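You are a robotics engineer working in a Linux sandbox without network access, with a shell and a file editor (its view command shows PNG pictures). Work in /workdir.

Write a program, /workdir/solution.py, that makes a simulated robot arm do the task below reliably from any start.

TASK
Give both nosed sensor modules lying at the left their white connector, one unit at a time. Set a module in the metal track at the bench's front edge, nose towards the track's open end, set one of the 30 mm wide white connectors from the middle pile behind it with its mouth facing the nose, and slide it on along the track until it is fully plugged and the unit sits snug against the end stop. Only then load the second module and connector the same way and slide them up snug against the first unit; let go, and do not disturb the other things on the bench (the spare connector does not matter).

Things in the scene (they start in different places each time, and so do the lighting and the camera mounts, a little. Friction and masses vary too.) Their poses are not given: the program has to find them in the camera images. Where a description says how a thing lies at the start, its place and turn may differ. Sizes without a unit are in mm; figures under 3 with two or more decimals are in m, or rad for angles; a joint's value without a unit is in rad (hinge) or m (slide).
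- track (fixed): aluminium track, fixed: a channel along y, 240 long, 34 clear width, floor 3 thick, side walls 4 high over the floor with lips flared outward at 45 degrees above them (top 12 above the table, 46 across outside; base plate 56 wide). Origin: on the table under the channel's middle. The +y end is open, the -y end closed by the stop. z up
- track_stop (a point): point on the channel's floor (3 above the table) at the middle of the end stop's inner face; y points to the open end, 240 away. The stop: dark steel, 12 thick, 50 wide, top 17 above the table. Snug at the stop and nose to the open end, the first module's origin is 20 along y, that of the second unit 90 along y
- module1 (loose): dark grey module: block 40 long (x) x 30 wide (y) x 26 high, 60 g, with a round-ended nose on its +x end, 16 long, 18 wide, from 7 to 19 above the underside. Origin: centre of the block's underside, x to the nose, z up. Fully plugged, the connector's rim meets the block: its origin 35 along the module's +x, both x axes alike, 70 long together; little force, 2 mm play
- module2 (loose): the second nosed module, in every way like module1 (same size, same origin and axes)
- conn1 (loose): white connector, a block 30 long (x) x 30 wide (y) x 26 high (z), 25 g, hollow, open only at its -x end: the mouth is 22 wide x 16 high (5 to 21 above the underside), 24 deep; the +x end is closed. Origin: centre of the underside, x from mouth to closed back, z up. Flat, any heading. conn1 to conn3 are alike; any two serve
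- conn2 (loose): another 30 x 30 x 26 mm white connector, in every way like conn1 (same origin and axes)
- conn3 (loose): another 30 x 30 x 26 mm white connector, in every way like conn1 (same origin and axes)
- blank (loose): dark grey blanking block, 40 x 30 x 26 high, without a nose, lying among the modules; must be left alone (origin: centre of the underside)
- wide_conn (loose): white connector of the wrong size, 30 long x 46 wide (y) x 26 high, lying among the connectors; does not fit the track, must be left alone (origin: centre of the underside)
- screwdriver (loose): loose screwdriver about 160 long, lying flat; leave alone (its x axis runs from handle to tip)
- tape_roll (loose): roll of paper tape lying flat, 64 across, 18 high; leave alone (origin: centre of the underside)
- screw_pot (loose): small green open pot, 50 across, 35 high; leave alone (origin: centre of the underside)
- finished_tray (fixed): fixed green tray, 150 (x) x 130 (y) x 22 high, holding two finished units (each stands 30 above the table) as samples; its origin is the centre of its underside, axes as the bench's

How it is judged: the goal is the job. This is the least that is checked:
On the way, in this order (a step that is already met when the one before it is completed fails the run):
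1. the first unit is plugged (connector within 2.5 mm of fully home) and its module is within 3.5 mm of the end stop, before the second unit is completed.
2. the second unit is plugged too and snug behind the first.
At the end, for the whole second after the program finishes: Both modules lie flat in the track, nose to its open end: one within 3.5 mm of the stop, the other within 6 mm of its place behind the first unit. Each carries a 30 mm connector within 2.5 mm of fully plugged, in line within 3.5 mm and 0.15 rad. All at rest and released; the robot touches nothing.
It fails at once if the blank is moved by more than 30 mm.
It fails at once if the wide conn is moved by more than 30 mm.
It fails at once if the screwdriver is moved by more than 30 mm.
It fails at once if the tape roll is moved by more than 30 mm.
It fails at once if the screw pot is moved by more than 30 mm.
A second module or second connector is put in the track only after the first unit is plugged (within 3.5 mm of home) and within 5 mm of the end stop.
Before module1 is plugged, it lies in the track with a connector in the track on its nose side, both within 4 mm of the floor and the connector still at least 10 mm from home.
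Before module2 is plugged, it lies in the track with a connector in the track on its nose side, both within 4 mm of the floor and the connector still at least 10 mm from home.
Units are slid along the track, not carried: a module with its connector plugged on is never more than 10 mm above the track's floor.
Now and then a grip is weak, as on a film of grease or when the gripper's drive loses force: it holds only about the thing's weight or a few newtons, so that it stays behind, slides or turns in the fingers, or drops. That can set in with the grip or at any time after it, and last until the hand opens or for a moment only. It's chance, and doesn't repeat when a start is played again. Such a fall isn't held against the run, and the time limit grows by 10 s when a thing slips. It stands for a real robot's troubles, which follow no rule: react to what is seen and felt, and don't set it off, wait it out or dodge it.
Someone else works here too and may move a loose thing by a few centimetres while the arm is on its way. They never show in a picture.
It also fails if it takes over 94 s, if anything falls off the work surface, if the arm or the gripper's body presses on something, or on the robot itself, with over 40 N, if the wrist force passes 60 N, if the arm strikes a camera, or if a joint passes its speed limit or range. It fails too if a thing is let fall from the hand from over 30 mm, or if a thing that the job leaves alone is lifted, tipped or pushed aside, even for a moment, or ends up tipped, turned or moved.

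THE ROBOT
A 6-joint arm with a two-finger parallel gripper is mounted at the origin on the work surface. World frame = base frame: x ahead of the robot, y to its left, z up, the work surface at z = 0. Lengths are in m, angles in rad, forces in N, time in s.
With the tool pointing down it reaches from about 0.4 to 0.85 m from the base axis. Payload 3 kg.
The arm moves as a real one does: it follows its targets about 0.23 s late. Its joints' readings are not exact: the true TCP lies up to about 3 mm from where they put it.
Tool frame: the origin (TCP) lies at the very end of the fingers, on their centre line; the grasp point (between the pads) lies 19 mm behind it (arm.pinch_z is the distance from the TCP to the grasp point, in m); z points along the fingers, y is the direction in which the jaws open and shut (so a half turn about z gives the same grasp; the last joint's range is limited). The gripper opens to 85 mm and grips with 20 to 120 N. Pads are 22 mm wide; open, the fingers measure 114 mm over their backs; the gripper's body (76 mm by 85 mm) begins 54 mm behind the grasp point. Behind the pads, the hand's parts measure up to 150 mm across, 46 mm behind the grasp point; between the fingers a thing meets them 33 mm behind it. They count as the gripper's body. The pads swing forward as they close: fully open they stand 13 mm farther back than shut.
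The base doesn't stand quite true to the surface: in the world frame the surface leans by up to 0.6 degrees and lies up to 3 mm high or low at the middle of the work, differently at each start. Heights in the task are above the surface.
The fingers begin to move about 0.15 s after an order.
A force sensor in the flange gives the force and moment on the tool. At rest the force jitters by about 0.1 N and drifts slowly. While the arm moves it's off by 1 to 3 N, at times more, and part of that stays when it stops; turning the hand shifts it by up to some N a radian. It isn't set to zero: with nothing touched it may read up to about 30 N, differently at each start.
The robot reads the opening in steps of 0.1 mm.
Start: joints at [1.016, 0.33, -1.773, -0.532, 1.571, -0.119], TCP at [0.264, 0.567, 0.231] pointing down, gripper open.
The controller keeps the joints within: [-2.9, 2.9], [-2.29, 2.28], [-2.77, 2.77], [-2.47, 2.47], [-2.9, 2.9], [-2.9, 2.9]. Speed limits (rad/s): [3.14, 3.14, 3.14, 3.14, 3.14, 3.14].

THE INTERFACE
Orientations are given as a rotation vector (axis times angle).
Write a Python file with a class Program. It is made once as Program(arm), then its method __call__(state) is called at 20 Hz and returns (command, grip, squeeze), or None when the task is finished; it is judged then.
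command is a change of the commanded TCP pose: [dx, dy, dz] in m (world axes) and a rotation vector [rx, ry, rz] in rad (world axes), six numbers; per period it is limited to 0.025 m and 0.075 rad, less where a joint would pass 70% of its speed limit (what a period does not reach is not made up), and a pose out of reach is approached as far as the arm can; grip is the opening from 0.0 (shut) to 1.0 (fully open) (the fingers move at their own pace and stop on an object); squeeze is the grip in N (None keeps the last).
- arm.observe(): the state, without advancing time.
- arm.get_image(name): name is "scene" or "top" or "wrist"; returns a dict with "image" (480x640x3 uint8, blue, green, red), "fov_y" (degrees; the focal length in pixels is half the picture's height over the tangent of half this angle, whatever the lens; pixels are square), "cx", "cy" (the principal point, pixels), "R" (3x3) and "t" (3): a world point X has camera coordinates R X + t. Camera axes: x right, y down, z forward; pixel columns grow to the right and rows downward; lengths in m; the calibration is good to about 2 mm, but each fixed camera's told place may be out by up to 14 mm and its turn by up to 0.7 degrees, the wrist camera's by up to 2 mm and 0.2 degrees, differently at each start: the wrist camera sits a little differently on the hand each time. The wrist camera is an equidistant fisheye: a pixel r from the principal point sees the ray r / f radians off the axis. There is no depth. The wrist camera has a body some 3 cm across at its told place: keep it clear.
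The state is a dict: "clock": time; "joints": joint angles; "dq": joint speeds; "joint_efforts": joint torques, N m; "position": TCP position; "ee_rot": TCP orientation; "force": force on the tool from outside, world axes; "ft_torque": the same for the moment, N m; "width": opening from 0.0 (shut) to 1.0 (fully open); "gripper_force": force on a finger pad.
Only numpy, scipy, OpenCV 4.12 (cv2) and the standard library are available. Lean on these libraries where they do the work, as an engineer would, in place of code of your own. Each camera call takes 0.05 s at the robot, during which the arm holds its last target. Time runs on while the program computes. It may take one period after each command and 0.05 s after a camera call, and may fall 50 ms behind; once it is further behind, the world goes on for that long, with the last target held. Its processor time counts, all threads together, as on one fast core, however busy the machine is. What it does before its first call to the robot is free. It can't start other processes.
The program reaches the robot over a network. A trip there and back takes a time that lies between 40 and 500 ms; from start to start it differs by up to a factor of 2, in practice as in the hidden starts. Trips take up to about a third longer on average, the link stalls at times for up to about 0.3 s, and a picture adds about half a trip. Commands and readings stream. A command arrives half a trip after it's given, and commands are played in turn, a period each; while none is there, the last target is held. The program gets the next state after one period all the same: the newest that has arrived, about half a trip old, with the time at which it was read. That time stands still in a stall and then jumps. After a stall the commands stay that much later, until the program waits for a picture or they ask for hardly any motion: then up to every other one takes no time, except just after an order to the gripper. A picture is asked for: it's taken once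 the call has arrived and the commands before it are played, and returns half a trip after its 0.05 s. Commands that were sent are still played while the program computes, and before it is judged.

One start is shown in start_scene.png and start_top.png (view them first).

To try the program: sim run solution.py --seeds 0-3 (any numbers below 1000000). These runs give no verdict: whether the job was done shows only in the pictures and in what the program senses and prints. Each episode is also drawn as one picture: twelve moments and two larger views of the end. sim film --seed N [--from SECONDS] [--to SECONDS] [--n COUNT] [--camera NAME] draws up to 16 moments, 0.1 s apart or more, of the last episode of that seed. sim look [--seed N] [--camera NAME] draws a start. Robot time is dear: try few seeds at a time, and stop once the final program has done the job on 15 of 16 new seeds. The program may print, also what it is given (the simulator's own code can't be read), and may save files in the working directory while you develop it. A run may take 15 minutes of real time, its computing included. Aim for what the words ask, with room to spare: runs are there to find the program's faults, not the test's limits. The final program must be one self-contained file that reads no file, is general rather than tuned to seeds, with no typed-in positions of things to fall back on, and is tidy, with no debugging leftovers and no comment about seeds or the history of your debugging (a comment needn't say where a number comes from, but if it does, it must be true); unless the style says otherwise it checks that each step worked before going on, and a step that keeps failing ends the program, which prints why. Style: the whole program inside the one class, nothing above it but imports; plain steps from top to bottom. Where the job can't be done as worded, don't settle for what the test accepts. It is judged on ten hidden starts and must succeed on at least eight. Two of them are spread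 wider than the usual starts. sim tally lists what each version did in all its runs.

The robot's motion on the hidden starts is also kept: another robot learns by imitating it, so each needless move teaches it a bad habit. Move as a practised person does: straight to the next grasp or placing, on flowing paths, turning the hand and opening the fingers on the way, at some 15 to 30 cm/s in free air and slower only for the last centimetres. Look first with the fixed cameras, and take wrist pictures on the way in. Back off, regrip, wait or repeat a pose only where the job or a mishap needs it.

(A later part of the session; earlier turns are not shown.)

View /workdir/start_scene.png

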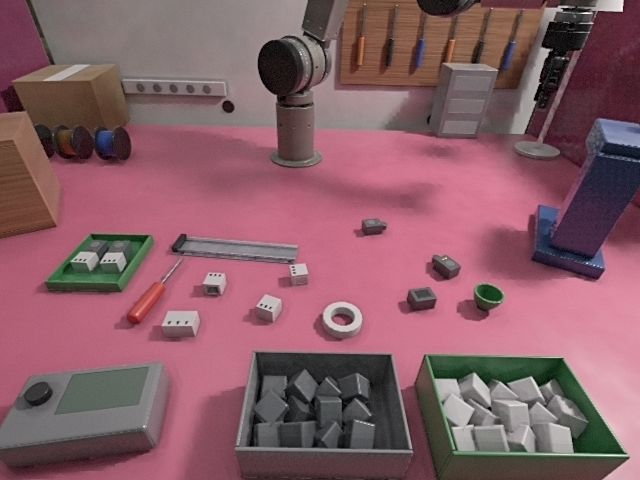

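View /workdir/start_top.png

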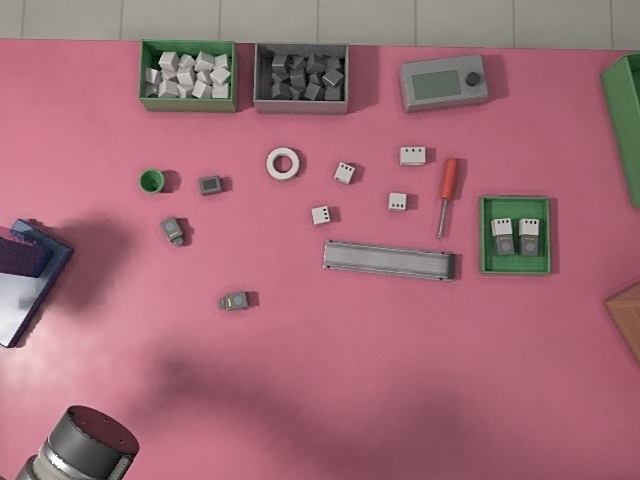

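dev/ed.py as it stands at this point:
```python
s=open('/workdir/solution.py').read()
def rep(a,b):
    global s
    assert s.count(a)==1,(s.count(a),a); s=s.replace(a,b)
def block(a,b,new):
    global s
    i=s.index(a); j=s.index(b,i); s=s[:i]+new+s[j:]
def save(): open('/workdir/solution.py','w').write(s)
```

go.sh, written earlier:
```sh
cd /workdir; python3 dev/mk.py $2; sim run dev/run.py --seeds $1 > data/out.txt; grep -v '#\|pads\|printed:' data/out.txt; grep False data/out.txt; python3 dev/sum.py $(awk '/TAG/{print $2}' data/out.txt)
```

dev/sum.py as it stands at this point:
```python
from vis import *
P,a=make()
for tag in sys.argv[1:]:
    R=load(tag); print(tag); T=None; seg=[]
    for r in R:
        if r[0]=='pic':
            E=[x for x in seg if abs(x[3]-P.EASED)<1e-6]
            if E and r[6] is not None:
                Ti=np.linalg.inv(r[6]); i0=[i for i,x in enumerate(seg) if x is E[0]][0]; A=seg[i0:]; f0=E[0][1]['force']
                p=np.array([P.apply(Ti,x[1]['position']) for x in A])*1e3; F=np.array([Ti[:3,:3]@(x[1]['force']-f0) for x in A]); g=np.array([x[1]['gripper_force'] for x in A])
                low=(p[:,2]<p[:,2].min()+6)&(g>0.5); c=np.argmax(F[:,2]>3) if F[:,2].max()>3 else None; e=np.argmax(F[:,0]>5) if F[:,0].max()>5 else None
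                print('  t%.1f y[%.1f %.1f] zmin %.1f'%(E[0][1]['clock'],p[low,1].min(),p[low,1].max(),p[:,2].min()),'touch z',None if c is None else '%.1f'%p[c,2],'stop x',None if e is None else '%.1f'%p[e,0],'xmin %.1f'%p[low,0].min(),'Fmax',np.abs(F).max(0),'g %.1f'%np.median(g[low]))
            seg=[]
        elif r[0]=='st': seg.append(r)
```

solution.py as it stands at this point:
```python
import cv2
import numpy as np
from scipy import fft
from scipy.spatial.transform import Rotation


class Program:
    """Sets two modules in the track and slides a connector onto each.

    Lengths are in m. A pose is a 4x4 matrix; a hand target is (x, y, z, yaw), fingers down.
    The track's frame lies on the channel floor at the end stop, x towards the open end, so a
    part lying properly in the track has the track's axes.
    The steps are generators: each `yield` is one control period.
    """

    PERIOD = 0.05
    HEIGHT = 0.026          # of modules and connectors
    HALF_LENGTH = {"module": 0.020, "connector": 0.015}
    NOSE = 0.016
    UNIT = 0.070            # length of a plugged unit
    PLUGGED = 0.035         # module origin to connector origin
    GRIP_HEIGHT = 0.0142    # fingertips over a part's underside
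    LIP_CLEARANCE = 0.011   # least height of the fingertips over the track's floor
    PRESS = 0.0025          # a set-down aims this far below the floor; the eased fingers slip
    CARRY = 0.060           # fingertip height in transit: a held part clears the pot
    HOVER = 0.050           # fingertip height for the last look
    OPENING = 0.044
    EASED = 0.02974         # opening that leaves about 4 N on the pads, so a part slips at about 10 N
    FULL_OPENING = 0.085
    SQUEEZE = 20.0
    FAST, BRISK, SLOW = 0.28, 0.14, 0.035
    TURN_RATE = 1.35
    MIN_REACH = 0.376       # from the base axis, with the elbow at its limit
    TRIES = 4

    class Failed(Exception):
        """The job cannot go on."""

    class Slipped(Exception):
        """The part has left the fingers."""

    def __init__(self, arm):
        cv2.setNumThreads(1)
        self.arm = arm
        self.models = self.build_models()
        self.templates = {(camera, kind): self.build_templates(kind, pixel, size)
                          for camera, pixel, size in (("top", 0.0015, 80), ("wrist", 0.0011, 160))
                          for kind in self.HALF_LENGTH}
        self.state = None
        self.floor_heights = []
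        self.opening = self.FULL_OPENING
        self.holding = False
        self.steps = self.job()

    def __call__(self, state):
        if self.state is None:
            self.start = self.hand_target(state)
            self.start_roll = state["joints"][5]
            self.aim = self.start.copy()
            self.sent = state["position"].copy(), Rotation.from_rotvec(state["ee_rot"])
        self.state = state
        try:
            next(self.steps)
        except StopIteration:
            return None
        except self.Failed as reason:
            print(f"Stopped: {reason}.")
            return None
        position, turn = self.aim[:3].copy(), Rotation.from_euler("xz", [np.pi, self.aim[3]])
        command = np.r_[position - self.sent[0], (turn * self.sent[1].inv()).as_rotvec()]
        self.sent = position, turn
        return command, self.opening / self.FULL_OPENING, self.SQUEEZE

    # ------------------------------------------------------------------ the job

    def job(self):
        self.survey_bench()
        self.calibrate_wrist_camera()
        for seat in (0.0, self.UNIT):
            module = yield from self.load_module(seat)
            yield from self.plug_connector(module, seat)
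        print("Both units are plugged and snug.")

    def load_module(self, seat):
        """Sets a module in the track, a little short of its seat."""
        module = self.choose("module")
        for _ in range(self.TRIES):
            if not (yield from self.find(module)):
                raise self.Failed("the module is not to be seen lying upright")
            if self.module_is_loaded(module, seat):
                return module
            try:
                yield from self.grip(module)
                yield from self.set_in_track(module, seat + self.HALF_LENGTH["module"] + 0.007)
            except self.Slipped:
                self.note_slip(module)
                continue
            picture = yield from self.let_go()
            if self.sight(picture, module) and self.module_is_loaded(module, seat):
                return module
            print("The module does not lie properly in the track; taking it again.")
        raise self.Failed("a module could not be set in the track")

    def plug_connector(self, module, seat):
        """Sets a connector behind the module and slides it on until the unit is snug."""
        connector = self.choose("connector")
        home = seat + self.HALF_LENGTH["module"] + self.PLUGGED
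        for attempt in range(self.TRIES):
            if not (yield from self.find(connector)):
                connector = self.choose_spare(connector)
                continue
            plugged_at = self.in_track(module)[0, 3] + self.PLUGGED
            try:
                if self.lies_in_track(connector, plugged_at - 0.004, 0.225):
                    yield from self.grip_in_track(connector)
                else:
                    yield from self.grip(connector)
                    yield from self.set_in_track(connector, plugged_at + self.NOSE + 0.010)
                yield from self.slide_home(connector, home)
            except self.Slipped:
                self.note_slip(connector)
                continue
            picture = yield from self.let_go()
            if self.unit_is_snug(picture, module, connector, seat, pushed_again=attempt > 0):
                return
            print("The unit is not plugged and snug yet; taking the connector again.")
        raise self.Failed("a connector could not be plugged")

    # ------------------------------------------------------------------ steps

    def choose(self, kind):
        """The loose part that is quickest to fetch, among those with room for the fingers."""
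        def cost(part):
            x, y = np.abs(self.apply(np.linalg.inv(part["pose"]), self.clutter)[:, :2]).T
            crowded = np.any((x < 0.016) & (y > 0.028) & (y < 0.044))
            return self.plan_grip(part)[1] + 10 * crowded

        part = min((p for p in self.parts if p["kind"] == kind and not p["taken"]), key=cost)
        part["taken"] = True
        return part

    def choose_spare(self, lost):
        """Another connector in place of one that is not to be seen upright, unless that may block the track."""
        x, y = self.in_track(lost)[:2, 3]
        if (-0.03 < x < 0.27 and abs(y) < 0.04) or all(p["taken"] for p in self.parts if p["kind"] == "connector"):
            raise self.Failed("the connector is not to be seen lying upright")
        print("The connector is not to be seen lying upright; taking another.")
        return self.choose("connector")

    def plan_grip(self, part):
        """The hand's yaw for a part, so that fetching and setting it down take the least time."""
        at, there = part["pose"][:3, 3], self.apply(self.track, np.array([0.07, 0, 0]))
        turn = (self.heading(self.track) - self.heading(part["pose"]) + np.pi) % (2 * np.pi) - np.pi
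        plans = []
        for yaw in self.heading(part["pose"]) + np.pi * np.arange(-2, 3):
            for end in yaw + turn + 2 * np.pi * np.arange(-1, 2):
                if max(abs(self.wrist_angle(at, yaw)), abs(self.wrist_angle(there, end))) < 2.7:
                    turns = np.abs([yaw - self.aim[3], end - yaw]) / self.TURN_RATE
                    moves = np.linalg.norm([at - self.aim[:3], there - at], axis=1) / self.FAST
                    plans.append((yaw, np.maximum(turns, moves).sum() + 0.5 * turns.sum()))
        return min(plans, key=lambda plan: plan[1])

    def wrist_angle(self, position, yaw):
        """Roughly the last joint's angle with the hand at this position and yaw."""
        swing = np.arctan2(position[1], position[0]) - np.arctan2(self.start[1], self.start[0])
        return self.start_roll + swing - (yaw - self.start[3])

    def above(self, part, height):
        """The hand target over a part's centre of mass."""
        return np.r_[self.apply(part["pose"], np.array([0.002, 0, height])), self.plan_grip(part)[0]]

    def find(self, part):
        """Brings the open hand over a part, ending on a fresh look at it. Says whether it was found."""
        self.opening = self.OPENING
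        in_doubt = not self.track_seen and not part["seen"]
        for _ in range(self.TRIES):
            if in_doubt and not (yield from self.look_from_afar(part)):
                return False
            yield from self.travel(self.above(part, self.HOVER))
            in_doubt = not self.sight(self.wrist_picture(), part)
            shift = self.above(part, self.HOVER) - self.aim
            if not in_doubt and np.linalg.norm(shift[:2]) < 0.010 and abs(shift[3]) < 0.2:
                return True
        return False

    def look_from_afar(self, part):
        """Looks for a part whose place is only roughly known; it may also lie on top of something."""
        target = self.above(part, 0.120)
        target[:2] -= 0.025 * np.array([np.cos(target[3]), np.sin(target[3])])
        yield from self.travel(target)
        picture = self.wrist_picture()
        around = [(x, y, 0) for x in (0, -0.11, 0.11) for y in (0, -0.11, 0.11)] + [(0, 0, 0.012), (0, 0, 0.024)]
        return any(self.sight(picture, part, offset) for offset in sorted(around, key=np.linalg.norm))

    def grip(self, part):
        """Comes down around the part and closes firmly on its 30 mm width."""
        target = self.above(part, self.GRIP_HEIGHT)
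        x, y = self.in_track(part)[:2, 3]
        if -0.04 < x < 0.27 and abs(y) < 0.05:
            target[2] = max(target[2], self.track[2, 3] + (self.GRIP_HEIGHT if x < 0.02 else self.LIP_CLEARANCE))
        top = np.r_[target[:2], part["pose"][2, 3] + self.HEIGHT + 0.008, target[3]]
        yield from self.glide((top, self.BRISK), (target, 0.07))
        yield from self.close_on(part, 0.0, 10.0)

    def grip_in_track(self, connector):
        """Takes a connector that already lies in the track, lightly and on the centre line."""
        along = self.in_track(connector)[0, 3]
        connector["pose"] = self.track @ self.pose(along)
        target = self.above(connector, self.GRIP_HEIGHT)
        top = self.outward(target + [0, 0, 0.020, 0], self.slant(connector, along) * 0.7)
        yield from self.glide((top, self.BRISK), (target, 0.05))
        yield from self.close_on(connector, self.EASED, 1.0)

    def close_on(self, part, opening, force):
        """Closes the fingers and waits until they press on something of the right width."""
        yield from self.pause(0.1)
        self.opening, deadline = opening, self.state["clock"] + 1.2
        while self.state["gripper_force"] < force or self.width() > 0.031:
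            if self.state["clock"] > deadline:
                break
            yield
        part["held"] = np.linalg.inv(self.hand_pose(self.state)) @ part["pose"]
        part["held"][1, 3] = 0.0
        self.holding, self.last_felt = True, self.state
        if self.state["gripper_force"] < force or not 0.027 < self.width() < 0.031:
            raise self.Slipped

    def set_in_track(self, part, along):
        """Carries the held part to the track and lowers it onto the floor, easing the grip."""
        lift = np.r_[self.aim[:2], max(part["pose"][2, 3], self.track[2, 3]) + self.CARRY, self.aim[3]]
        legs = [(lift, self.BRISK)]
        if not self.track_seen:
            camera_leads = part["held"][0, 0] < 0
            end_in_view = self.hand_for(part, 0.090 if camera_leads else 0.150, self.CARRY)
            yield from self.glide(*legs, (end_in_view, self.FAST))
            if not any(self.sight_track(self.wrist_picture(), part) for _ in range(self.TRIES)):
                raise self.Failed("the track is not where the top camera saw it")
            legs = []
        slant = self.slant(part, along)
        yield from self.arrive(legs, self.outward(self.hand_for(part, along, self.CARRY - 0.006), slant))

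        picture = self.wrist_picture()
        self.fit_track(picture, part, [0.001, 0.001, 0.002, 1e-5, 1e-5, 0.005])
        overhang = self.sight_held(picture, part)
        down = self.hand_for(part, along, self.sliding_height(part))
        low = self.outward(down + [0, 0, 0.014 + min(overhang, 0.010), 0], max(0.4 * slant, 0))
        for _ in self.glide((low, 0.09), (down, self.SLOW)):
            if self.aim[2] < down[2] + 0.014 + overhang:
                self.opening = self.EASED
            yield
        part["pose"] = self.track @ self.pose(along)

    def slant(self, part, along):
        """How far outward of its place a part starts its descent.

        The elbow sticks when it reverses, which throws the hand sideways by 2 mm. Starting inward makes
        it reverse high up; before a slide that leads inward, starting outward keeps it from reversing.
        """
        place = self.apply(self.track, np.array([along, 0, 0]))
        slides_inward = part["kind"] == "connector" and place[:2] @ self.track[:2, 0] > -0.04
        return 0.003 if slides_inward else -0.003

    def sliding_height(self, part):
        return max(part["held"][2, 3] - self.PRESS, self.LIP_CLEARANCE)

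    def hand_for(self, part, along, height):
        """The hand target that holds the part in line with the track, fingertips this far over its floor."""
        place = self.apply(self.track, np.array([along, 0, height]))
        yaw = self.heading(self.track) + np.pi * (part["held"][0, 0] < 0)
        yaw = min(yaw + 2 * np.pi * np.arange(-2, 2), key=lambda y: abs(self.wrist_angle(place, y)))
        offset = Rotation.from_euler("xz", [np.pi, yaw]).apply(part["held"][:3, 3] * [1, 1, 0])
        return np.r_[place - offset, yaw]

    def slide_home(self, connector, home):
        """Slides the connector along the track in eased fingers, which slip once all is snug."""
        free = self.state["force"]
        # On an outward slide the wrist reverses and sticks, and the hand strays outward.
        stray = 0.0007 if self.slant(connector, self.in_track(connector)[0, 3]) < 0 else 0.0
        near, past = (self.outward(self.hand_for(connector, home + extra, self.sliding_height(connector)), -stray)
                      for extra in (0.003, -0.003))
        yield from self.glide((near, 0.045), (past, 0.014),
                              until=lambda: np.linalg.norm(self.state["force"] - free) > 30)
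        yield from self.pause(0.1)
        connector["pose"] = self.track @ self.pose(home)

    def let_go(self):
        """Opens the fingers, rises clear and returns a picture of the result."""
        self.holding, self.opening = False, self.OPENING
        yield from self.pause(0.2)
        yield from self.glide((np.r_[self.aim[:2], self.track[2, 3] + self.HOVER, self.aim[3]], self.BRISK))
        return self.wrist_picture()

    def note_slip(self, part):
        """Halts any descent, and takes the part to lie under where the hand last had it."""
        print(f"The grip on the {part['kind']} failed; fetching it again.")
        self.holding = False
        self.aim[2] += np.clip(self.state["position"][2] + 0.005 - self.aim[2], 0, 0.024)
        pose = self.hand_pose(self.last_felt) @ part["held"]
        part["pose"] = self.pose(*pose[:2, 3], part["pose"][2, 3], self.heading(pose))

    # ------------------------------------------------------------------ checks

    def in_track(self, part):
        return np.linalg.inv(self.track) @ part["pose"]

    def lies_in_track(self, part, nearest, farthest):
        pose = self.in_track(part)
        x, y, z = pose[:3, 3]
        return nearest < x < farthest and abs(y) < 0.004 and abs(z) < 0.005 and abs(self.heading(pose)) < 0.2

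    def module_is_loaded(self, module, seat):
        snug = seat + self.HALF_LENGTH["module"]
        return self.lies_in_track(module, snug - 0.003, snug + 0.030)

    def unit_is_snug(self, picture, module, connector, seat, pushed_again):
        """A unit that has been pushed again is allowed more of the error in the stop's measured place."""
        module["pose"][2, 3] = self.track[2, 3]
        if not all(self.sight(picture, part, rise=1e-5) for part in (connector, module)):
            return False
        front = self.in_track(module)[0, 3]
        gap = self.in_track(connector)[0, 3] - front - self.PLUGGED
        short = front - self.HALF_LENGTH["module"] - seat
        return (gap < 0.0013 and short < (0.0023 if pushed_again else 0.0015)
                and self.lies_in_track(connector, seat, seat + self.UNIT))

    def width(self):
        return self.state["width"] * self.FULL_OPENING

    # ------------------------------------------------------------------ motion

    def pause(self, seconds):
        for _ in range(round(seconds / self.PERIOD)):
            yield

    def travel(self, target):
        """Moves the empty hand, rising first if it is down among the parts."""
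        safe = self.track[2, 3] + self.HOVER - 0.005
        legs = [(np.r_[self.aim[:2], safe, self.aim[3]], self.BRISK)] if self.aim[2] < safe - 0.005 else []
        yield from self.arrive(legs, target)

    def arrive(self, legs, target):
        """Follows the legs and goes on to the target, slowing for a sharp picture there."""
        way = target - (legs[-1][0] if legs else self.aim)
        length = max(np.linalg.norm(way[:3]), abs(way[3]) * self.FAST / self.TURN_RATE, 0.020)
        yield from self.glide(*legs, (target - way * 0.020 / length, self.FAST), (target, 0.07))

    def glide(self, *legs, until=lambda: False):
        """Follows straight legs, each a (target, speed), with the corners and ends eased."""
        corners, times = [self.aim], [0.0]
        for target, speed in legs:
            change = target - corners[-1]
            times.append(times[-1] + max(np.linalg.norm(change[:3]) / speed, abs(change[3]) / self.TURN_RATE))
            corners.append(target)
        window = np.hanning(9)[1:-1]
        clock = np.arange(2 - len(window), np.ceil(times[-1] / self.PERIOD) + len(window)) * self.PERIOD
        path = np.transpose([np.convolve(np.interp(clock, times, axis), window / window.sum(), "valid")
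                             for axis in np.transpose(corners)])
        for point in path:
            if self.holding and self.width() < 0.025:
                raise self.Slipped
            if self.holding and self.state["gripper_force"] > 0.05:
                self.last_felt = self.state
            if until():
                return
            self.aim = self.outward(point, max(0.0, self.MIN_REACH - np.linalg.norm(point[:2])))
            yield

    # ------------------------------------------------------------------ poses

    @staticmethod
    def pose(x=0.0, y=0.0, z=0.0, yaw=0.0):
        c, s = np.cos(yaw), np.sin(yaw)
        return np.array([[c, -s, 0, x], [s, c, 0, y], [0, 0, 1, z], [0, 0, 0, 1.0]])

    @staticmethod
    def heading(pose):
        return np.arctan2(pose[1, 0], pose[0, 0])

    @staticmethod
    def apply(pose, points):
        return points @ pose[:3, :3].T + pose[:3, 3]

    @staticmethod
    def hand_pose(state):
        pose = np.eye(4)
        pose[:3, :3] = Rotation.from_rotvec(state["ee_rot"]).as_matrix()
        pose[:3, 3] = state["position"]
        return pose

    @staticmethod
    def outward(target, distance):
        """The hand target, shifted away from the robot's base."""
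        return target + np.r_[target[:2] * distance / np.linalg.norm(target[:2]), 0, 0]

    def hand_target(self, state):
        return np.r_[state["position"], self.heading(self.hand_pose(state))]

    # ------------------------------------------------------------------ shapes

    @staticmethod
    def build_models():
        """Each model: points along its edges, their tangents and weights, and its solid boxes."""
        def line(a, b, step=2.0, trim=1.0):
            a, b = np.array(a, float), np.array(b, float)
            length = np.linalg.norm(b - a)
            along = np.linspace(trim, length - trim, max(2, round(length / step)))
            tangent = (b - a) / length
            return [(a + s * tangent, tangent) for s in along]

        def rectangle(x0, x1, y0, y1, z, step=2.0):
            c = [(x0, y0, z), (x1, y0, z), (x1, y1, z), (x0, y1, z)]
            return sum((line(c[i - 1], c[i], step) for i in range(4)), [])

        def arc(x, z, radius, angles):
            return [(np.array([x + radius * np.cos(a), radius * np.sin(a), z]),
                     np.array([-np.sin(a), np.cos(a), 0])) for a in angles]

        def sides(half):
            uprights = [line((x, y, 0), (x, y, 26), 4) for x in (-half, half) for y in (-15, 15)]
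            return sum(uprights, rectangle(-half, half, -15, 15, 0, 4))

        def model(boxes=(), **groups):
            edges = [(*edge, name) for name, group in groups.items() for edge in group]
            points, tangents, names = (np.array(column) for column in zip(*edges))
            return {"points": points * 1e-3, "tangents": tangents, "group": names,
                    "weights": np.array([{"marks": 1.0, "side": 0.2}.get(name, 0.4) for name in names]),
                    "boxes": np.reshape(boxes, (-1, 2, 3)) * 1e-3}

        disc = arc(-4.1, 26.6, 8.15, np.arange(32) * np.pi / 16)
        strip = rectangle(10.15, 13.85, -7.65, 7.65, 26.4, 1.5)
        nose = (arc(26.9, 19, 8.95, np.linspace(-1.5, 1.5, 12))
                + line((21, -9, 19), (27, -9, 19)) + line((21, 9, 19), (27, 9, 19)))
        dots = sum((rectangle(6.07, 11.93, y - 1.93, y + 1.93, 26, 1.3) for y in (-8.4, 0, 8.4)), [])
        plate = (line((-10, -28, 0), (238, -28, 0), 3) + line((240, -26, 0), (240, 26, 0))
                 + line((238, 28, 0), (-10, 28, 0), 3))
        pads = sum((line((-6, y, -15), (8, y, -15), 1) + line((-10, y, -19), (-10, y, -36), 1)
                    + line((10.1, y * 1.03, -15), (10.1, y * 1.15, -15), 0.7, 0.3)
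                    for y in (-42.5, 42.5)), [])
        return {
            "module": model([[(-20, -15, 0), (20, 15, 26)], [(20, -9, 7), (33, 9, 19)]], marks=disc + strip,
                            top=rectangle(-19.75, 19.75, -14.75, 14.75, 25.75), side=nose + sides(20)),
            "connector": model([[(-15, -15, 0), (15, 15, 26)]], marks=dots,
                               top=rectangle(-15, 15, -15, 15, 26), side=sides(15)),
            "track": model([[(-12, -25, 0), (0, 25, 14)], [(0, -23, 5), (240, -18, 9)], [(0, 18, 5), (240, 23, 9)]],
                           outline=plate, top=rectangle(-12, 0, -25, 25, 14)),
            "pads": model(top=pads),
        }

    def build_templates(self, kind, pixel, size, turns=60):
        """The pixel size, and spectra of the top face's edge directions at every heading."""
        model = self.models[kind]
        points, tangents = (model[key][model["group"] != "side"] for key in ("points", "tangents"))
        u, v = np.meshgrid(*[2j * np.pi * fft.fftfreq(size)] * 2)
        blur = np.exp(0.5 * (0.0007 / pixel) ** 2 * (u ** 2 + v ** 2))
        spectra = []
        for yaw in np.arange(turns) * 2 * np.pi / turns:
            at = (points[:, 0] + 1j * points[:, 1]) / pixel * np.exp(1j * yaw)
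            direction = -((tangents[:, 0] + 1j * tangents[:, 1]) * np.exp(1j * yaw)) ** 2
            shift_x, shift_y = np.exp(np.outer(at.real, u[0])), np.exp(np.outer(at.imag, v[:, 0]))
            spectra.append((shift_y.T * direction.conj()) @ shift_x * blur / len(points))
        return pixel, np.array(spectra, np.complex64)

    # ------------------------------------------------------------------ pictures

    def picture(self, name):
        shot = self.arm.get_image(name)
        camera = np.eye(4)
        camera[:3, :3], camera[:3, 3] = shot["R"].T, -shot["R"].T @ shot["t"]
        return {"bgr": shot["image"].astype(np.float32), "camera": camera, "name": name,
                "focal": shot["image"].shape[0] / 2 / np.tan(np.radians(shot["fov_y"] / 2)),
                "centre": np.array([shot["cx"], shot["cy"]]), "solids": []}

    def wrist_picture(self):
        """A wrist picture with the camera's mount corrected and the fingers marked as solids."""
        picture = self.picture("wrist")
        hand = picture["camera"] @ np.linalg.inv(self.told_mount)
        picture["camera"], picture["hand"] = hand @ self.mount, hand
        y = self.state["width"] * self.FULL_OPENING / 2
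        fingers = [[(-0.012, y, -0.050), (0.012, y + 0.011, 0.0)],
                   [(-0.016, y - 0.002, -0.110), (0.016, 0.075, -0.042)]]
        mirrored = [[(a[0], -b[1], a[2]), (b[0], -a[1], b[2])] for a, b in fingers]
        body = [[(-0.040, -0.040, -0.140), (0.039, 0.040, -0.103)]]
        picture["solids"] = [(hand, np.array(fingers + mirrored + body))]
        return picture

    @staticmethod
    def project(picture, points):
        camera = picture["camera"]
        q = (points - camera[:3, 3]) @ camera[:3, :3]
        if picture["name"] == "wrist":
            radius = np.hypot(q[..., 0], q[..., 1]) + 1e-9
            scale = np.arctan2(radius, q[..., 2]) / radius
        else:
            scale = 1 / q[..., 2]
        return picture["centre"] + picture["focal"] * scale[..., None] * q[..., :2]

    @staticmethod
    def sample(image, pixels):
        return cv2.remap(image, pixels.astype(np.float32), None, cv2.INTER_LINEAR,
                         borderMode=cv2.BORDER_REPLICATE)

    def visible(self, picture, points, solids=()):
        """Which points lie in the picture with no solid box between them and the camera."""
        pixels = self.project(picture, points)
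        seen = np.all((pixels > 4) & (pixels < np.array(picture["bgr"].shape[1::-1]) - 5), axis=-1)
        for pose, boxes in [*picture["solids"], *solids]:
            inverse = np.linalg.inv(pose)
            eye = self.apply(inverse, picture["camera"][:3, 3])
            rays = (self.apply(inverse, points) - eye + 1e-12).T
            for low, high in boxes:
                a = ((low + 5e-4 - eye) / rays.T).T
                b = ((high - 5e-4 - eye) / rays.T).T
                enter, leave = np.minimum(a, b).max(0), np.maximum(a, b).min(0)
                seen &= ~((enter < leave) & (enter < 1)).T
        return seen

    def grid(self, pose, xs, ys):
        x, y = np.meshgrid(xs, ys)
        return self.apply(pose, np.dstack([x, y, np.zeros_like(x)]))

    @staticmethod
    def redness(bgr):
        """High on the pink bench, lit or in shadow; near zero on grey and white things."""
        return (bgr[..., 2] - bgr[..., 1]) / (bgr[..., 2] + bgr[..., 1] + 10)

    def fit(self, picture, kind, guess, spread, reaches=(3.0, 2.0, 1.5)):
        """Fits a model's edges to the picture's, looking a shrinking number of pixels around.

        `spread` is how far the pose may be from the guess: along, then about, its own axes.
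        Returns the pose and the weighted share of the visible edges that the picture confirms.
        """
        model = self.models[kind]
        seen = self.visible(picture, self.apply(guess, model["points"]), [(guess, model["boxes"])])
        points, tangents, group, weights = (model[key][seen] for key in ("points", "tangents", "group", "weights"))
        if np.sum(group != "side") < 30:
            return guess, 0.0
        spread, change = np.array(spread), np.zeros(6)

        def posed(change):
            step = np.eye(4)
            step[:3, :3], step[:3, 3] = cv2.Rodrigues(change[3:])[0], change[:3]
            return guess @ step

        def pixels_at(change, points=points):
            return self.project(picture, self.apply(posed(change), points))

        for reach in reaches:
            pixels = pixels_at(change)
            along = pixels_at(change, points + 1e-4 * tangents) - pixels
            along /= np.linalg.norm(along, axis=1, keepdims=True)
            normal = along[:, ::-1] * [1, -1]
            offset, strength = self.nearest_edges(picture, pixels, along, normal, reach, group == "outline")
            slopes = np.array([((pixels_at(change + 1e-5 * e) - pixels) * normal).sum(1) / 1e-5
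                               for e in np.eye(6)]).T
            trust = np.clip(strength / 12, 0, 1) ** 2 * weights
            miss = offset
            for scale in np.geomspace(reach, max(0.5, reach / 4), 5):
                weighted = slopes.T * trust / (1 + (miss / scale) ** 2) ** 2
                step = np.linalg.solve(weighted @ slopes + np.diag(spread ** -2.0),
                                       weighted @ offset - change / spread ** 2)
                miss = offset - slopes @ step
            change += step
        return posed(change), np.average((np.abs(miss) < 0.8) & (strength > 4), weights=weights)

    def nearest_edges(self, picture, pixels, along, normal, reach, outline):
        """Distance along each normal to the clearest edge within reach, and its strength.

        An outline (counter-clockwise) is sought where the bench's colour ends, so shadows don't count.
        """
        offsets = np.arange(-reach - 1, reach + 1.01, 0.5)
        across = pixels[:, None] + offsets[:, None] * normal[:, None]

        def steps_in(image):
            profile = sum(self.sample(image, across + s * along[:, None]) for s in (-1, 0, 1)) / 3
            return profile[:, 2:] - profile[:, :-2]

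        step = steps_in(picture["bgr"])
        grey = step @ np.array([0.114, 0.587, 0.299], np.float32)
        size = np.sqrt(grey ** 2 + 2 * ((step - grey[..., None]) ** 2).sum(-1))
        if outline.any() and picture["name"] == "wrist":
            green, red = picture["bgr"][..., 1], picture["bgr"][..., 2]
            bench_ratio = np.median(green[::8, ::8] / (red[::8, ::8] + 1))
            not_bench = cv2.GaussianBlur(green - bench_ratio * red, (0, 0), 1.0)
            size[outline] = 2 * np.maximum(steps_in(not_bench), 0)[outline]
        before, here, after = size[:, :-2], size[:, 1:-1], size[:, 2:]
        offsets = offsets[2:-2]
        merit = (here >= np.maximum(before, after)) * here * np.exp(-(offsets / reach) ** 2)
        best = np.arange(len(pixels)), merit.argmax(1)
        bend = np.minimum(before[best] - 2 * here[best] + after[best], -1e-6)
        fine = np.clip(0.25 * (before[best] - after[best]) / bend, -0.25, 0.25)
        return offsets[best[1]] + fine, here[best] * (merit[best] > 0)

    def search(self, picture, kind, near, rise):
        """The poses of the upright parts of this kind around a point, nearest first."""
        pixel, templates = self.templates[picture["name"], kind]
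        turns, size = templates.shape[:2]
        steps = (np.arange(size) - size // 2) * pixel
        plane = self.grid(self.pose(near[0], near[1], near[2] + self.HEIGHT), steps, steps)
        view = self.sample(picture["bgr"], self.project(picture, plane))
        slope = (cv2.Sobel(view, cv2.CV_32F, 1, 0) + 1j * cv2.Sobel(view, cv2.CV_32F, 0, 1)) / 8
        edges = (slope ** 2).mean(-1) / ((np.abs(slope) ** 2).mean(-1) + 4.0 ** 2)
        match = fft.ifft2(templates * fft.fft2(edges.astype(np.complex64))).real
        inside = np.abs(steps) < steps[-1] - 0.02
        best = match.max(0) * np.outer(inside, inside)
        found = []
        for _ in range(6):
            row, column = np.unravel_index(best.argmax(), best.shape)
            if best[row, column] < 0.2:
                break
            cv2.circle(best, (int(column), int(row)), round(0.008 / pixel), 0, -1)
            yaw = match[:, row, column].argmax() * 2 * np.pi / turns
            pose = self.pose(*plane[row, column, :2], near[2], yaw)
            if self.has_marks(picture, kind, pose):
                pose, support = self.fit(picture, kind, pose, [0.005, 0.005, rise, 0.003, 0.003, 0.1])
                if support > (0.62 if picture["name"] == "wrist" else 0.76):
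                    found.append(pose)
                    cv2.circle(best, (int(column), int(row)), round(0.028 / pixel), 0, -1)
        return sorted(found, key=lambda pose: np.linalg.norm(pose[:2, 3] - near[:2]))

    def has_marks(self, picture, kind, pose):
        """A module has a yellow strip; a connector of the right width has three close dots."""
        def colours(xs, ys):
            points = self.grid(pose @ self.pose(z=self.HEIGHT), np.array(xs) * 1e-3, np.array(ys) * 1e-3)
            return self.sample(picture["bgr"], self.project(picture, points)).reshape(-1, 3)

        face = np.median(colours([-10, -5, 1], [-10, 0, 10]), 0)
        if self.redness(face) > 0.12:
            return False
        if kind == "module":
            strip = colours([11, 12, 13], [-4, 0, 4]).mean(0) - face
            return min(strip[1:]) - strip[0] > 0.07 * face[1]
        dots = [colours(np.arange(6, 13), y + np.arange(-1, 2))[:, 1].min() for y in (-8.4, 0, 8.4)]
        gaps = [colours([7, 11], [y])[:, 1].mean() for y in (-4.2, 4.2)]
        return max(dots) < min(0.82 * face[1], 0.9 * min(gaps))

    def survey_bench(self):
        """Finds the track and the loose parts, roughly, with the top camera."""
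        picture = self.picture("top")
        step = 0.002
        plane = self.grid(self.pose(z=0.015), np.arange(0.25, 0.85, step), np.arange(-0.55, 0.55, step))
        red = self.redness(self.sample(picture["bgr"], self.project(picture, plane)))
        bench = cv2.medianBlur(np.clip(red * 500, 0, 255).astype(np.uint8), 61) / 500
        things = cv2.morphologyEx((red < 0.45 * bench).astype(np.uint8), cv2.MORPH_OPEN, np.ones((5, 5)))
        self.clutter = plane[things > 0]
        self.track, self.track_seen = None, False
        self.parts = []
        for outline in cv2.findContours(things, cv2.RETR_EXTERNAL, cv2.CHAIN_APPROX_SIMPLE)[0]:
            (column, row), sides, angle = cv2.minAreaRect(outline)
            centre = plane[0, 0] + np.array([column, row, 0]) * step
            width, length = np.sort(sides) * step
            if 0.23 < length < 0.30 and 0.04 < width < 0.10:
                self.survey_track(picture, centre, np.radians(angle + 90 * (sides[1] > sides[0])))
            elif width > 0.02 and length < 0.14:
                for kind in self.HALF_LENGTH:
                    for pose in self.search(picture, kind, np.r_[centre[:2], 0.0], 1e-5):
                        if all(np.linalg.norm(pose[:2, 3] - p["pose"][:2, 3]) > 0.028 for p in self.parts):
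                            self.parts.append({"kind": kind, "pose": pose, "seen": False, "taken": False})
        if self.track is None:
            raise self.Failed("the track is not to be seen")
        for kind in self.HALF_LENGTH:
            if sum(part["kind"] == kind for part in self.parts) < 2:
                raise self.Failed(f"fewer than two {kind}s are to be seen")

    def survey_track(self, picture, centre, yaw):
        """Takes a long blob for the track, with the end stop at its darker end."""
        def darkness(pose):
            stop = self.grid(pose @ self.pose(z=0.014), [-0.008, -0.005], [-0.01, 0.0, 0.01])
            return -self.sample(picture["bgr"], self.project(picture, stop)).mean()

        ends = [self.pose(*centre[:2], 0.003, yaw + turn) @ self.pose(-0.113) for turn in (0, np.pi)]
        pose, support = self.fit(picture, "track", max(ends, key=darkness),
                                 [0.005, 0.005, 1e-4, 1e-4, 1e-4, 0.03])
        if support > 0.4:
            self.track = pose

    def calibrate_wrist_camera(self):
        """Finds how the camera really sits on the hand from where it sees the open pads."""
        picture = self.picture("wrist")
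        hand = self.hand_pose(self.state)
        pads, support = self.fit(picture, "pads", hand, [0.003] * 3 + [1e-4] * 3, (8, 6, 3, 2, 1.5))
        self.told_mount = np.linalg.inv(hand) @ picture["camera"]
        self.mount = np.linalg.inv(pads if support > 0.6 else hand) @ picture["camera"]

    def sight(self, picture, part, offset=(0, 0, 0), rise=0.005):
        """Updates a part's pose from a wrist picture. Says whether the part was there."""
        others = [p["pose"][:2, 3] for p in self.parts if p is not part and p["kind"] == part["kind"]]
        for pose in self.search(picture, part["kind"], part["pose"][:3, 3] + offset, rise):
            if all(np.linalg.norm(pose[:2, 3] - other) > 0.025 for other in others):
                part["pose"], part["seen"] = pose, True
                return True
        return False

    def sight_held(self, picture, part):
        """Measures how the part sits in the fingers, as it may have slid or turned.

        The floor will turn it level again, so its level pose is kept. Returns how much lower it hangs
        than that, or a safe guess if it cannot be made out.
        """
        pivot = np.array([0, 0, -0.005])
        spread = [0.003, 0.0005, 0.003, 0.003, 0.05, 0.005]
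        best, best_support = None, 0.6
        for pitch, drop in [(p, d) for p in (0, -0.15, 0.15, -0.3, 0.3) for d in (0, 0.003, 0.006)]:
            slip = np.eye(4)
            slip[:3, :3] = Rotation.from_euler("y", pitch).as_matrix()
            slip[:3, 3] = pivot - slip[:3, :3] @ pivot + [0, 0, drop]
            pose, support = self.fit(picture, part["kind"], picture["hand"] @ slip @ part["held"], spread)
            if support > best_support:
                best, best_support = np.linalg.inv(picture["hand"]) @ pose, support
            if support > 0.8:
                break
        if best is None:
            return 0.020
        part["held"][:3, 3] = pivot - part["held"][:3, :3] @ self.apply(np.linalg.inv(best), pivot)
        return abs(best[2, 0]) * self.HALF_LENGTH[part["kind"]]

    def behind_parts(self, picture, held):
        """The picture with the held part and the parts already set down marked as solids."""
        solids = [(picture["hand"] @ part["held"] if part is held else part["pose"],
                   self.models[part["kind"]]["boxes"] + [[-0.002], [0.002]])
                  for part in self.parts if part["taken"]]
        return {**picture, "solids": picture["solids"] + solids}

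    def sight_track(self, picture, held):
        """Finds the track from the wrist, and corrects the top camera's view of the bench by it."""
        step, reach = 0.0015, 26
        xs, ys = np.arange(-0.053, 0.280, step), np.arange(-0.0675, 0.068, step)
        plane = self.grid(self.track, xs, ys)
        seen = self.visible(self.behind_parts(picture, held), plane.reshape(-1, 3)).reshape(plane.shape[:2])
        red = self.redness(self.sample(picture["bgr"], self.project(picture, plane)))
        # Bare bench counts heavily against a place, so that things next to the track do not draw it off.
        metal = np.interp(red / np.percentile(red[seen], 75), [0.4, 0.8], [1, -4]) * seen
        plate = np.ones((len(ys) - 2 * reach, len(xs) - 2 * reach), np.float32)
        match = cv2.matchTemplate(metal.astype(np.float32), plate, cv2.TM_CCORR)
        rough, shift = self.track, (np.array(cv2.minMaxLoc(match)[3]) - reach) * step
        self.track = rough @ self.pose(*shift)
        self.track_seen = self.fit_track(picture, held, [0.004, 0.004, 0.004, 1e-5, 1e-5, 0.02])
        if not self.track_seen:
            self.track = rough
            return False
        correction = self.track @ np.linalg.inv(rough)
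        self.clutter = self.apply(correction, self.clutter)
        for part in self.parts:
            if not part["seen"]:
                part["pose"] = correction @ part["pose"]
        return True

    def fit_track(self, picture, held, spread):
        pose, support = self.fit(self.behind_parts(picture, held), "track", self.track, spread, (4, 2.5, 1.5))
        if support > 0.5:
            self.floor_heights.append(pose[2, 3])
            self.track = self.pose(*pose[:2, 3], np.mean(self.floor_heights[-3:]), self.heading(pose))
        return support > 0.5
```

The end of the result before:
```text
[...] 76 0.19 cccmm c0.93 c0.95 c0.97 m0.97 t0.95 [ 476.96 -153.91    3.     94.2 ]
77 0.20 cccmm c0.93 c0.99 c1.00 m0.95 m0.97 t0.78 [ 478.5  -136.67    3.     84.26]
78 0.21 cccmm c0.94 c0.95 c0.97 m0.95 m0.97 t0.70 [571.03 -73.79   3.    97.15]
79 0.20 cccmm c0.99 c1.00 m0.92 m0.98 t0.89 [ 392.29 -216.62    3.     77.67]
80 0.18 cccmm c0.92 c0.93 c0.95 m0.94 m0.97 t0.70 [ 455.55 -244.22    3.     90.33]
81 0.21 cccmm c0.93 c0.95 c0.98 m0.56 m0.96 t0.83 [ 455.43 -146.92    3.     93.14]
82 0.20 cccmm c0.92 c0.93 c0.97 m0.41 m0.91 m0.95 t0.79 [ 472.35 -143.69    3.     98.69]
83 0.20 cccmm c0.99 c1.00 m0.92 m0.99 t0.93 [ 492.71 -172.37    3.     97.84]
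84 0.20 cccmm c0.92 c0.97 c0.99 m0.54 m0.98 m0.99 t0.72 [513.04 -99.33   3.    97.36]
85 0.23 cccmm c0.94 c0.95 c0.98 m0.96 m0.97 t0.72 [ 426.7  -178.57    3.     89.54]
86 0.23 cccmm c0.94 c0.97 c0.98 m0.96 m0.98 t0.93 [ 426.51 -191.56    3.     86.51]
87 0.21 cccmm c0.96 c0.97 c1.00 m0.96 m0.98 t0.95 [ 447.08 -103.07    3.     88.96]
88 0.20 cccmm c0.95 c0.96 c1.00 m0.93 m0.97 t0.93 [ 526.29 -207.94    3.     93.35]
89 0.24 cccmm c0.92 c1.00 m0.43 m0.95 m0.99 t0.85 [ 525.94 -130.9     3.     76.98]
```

```bash
cd /workdir/dev; python3 - <<'E'
from ed import *
rep('''        self.track, self.track_seen = None, False
        self.parts = []
''','')
rep('''        self.floor_heights = []
''','''        self.parts = []
        self.track, self.track_seen = None, False   # seen: by the wrist camera
        self.floor_heights = []
''')
import ed
rep("def search(self, picture, kind, near, rise):","def search(self, picture, kind, near, height_spread):")
rep("[0.005, 0.005, rise, 0.003","[0.005, 0.005, height_spread, 0.003")
rep("offset=(0, 0, 0), rise=0.005","offset=(0, 0, 0), height_spread=0.005"); rep("+ offset, rise)","+ offset, height_spread)"); rep("rise=1e-5","height_spread=1e-5")
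rep('''        x, y = self.in_track(lost)[:2, 3]
        if (-0.03 < x < 0.27 and abs(y) < 0.04) or all(''','''        if self.at_track(lost) or all(''')
rep('''        x, y = self.in_track(part)[:2, 3]
        if -0.04 < x < 0.27 and abs(y) < 0.05:
            target[2] = max(target[2], self.track[2, 3] + (self.GRIP_HEIGHT if x < 0.02 else self.LIP_CLEARANCE))
''','''        if self.at_track(part):
            target[2] = max(target[2], self.track[2, 3] + self.GRIP_HEIGHT)
''')
rep('''    def lies_in_track(''','''    def at_track(self, part):
        """Whether a part lies in the track or so close that the fingers would come down on it."""
        x, y = self.in_track(part)[:2, 3]
        return -0.04 < x < 0.27 and abs(y) < 0.05

    def lies_in_track(''')
rep("    FAST, BRISK, SLOW = 0.28, 0.14, 0.035\n    TURN_RATE = 1.35\n","    FAST, BRISK, SLOW = 0.28, 0.14, 0.035   # m/s\n    TURN_RATE = 1.35        # rad/s\n")
rep("    SQUEEZE = 20.0\n","    SQUEEZE = 20.0          # N\n")
rep('"""The part has left the fingers."""','"""The fingers do not hold the part."""')
rep('''    def fit_track(self, picture, held, spread):
''','''    def fit_track(self, picture, held, spread):
        """Refines the track's pose, averaging its height over the last pictures."""
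''')
rep('''    def sliding_height(self, part):
''','''    def sliding_height(self, part):
        """The fingertips' height over the floor that rests the held part on it."""
''')
save()
E
cd ..; sed -i "s/g %.1f'%np.median(g\[low\]))/g %.1f'%np.median(g[low]),'eased at +%.1f'%(p[np.argmax(g<8),2]-p[:,2].min()))/" dev/sum.py; bash dev/go.sh 19,22,31,35,37,51,58,78; sed -n '/def note_slip/,/def pose(/p' solution.py
```

```text
seed 19: ran (37.85 s, 0.13 s of it while the program computed)
  peaks (forces smoothed over 0.04 s; joint_speed as a share of its limit): {'wrist_N': 9.25, 'joint_speed': 0.43}
    TAG 35591029
    Both units are plugged and snug.
seed 22: ran (37.14 s, 0.24 s of it while the program computed)
  peaks (forces smoothed over 0.04 s; joint_speed as a share of its limit): {'wrist_N': 12.43, 'joint_speed': 0.6}
    TAG 31744921
    Both units are plugged and snug.
seed 31: ran (37.83 s, 0.33 s of it while the program computed)
  peaks (forces smoothed over 0.04 s; joint_speed as a share of its limit): {'wrist_N': 11.3, 'joint_speed': 0.61}; upsets: ['module1 was moved 18 mm at 1.7 s']
    TAG 82873292
    Both units are plugged and snug.
seed 35: ran (39.36 s, 0.38 s of it while the program computed)
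  peaks (forces smoothed over 0.04 s; joint_speed as a share of its limit): {'wrist_N': 10.45, 'joint_speed': 0.42}; upsets: ['module1 was moved 22 mm at 1.7 s']
    TAG 46173653
    Both units are plugged and snug.
seed 37: ran (38.47 s, 0.17 s of it while the program computed)
  peaks (forces smoothed over 0.04 s; joint_speed as a share of its limit): {'wrist_N': 10.77, 'joint_speed': 0.55}
    TAG 51951933
    The unit is not plugged and snug yet; taking the connector again.
    Both units are plugged and snug.
seed 51: ran (35.55 s, 0.07 s of it while the program computed)
  peaks (forces smoothed over 0.04 s; joint_speed as a share of its limit): {'wrist_N': 8.79, 'joint_speed': 0.56}
    TAG 27446520
    Both units are plugged and snug.
seed 58: ran (37.62 s, 0.28 s of it while the program computed)
  peaks (forces smoothed over 0.04 s; joint_speed as a share of its limit): {'wrist_N': 13.36, 'joint_speed': 0.29}; upsets: ['module1 was moved 17 mm at 1.7 s']
    TAG 42523933
    Both units are plugged and snug.
seed 78: ran (33.73 s, 0.13 s of it while the program computed)
  peaks (forces smoothed over 0.04 s; joint_speed as a share of its limit): {'wrist_N': 10.71, 'joint_speed': 0.48}; upsets: ['module1 was moved 18 mm at 1.5 s']
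    TAG 16065787
    Both units are plugged and snug.
seed 19 drawn, picture: /workdir/pics/film_37_19.png
seed 22 drawn, picture: /workdir/pics/film_37_22.png
seed 31 drawn, picture: /workdir/pics/film_37_31.png
seed 35 drawn, picture: /workdir/pics/film_37_35.png
seed 37 drawn, picture: /workdir/pics/film_37_37.png
seed 51 drawn, picture: /workdir/pics/film_37_51.png
seed 58 drawn, picture: /workdir/pics/film_37_58.png
seed 78 drawn, picture: /workdir/pics/film_37_78.png
8 run
35591029
  t8.3 y[-0.2 0.2] zmin 13.1 touch z 14.4 stop x None xmin 29.2 Fmax [1.42 1.45 8.31] g 3.6 eased at +16.7
  t15.6 y[-0.7 1.2] zmin 13.5 touch z 16.6 stop x 57.8 xmin 56.9 Fmax [7.4  3.   9.27] g 4.2 eased at +16.6
  t26.1 y[-0.1 0.5] zmin 14.0 touch z 15.8 stop x None xmin 98.7 Fmax [1.01 2.39 8.45] g 3.9 eased at +17.9
  t33.5 y[-0.9 0.1] zmin 14.2 touch z 16.1 stop x 124.7 xmin 123.8 Fmax [8.09 2.28 9.41] g 4.2 eased at +19.6
31744921
  t8.8 y[-0.8 -0.2] zmin 13.7 touch z 16.4 stop x None xmin 28.9 Fmax [ 1.2   2.   10.96] g 4.8 eased at +17.4
  t15.4 y[-1.2 0.6] zmin 12.4 touch z 15.2 stop x 56.3 xmin 55.6 Fmax [10.42  1.92 10.24] g 5.1 eased at +9.6
  t25.3 y[-0.3 0.3] zmin 12.5 touch z 14.5 stop x None xmin 98.9 Fmax [ 2.42  2.57 10.46] g 5.4 eased at +9.5
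  t32.8 y[-1.6 0.8] zmin 12.3 touch z 15.7 stop x 127.3 xmin 127.2 Fmax [ 6.5   3.3  11.99] g 5.6 eased at +19.1
82873292
  t8.6 y[-0.5 0.1] zmin 12.7 touch z 14.9 stop x None xmin 28.8 Fmax [1.27 1.74 9.3 ] g 3.9 eased at +18.0
  t16.0 y[-0.8 1.0] zmin 11.7 touch z 14.8 stop x 55.6 xmin 55.4 Fmax [ 7.06  2.82 10.57] g 4.7 eased at +21.1
  t25.9 y[-0.2 0.5] zmin 12.6 touch z 13.5 stop x None xmin 99.5 Fmax [1.15 2.13 6.09] g 3.8 eased at +9.7
  t33.4 y[-0.9 1.2] zmin 11.1 touch z 15.3 stop x None xmin 125.3 Fmax [ 3.92  2.47 11.24] g 4.9 eased at +18.5
46173653
  t9.0 y[-0.1 -0.1] zmin 12.3 touch z None stop x None xmin 29.6 Fmax [0.98 0.89 1.64] g 3.9 eased at +8.8
  t16.0 y[-1.7 0.8] zmin 13.2 touch z 15.3 stop x 56.4 xmin 56.3 Fmax [6.9  2.47 9.87] g 4.4 eased at +17.7
  t27.6 y[-0.1 0.2] zmin 13.3 touch z 14.2 stop x None xmin 99.4 Fmax [1.45 1.33 4.83] g 4.1 eased at +16.9
  t35.0 y[-1.3 0.6] zmin 12.4 touch z 15.3 stop x 125.3 xmin 124.2 Fmax [ 9.38  3.13 10.92] g 4.5 eased at +20.9
51951933
  t8.3 y[-1.0 -0.1] zmin 13.0 touch z 15.9 stop x None xmin 28.9 Fmax [ 1.01  1.71 10.17] g 4.9 eased at +9.8
  t14.7 y[-1.0 0.6] zmin 12.1 touch z 14.6 stop x 56.3 xmin 55.7 Fmax [ 9.28  2.33 10.38] g 5.0 eased at +10.5
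  t23.5 y[-0.4 -0.3] zmin 12.5 touch z None stop x None xmin 100.0 Fmax [1.01 0.83 1.58] g 5.4 eased at +9.7
  t30.2 y[-0.6 1.4] zmin 12.2 touch z 14.1 stop x 128.0 xmin 126.1 Fmax [8.42 1.63 9.64] g 4.8 eased at +11.4
  t34.8 y[-1.0 -0.1] zmin 13.2 touch z 14.9 stop x None xmin 128.8 Fmax [1.66 2.5  8.04] g 3.6 eased at +4.7
27446520
  t8.0 y[0.1 1.2] zmin 17.8 touch z 20.7 stop x None xmin 29.2 Fmax [1.04 1.48 7.83] g 3.5 eased at +17.2
  t14.8 y[-0.7 0.8] zmin 13.3 touch z 15.1 stop x 56.9 xmin 56.7 Fmax [6.97 1.76 8.21] g 4.6 eased at +9.6
  t23.8 y[0.3 0.5] zmin 12.5 touch z None stop x None xmin 99.1 Fmax [0.67 0.77 0.95] g 5.7 eased at +9.4
  t31.1 y[-0.6 0.5] zmin 12.8 touch z 14.3 stop x 127.5 xmin 126.9 Fmax [8.53 2.04 9.44] g 4.5 eased at +10.1
42523933
  t8.5 y[-0.1 -0.1] zmin 13.5 touch z None stop x None xmin 29.1 Fmax [1.27 1.42 1.68] g 3.9 eased at +19.1
  t15.8 y[-1.1 0.8] zmin 12.3 touch z 14.3 stop x 56.6 xmin 56.0 Fmax [ 9.83  3.81 12.94] g 5.2 eased at +9.9
  t26.3 y[-0.0 -0.0] zmin 12.3 touch z None stop x None xmin 98.6 Fmax [0.94 1.14 1.2 ] g 4.3 eased at +9.1
  t33.3 y[-0.1 1.5] zmin 13.0 touch z 15.6 stop x 126.8 xmin 126.2 Fmax [10.97  2.61 11.84] g 4.8 eased at +20.5
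16065787
  t8.1 y[-0.6 0.6] zmin 13.0 touch z 14.6 stop x None xmin 28.9 Fmax [1.22 2.43 9.78] g 3.5 eased at +16.7
  t14.4 y[-0.6 1.5] zmin 11.7 touch z 14.8 stop x 56.7 xmin 56.4 Fmax [ 9.23  2.92 10.25] g 4.7 eased at +9.8
  t22.9 y[-0.7 0.4] zmin 12.9 touch z 14.7 stop x None xmin 99.8 Fmax [0.93 2.11 9.77] g 3.6 eased at +17.5
  t29.3 y[-1.3 -0.5] zmin 14.6 touch z 16.9 stop x 126.6 xmin 126.3 Fmax [ 8.48  2.24 10.27] g 4.6 eased at +17.3
    def note_slip(self, part):
        """Halts any descent, and takes the part to lie under where the hand last had it."""
        print(f"The grip on the {part['kind']} failed; fetching it again.")
        self.holding = False
        self.aim[2] += np.clip(self.state["position"][2] + 0.005 - self.aim[2], 0, 0.024)
        pose = self.hand_pose(self.last_felt) @ part["held"]
        part["pose"] = self.pose(*pose[:2, 3], part["pose"][2, 3], self.heading(pose))

    # ------------------------------------------------------------------ checks

    def in_track(self, part):
        return np.linalg.inv(self.track) @ part["pose"]

    def at_track(self, part):
        """Whether a part lies in the track or so close that the fingers would come down on it."""
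        x, y = self.in_track(part)[:2, 3]
        return -0.04 < x < 0.27 and abs(y) < 0.05

    def lies_in_track(self, part, nearest, farthest):
        pose = self.in_track(part)
        x, y, z = pose[:3, 3]
        return nearest < x < farthest and abs(y) < 0.004 and abs(z) < 0.005 and abs(self.heading(pose)) < 0.2

    def module_is_loaded(self, module, seat):
        snug = seat + self.HALF_LENGTH["module"]
        return self.lies_in_track(module, snug - 0.003, snug + 0.030)

    def unit_is_snug(self, picture, module, connector, seat, pushed_again):
        """A unit that has been pushed again is allowed more of the error in the stop's measured place."""
        module["pose"][2, 3] = self.track[2, 3]
        if not all(self.sight(picture, part, height_spread=1e-5) for part in (connector, module)):
            return False
        front = self.in_track(module)[0, 3]
        gap = self.in_track(connector)[0, 3] - front - self.PLUGGED
        short = front - self.HALF_LENGTH["module"] - seat
        return (gap < 0.0013 and short < (0.0023 if pushed_again else 0.0015)
                and self.lies_in_track(connector, seat, seat + self.UNIT))

    def width(self):
        return self.state["width"] * self.FULL_OPENING

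    # ------------------------------------------------------------------ motion

    def pause(self, seconds):
        for _ in range(round(seconds / self.PERIOD)):
            yield

    def travel(self, target):
        """Moves the empty hand, rising first if it is down among the parts."""
        safe = self.track[2, 3] + self.HOVER - 0.005
        legs = [(np.r_[self.aim[:2], safe, self.aim[3]], self.BRISK)] if self.aim[2] < safe - 0.005 else []
        yield from self.arrive(legs, target)

    def arrive(self, legs, target):
        """Follows the legs and goes on to the target, slowing for a sharp picture there."""
        way = target - (legs[-1][0] if legs else self.aim)
        length = max(np.linalg.norm(way[:3]), abs(way[3]) * self.FAST / self.TURN_RATE, 0.020)
        yield from self.glide(*legs, (target - way * 0.020 / length, self.FAST), (target, 0.07))

    def glide(self, *legs, until=lambda: False):
        """Follows straight legs, each a (target, speed), with the corners and ends eased."""
        corners, times = [self.aim], [0.0]
        for target, speed in legs:
            change = target - corners[-1]
            times.append(times[-1] + max(np.linalg.norm(change[:3]) / speed, abs(change[3]) / self.TURN_RATE))
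            corners.append(target)
        window = np.hanning(9)[1:-1]
        clock = np.arange(2 - len(window), np.ceil(times[-1] / self.PERIOD) + len(window)) * self.PERIOD
        path = np.transpose([np.convolve(np.interp(clock, times, axis), window / window.sum(), "valid")
                             for axis in np.transpose(corners)])
        for point in path:
            if self.holding and self.width() < 0.025:
                raise self.Slipped
            if self.holding and self.state["gripper_force"] > 0.05:
                self.last_felt = self.state
            if until():
                return
            self.aim = self.outward(point, max(0.0, self.MIN_REACH - np.linalg.norm(point[:2])))
            yield

    # ------------------------------------------------------------------ poses

    @staticmethod
    def pose(x=0.0, y=0.0, z=0.0, yaw=0.0):
```

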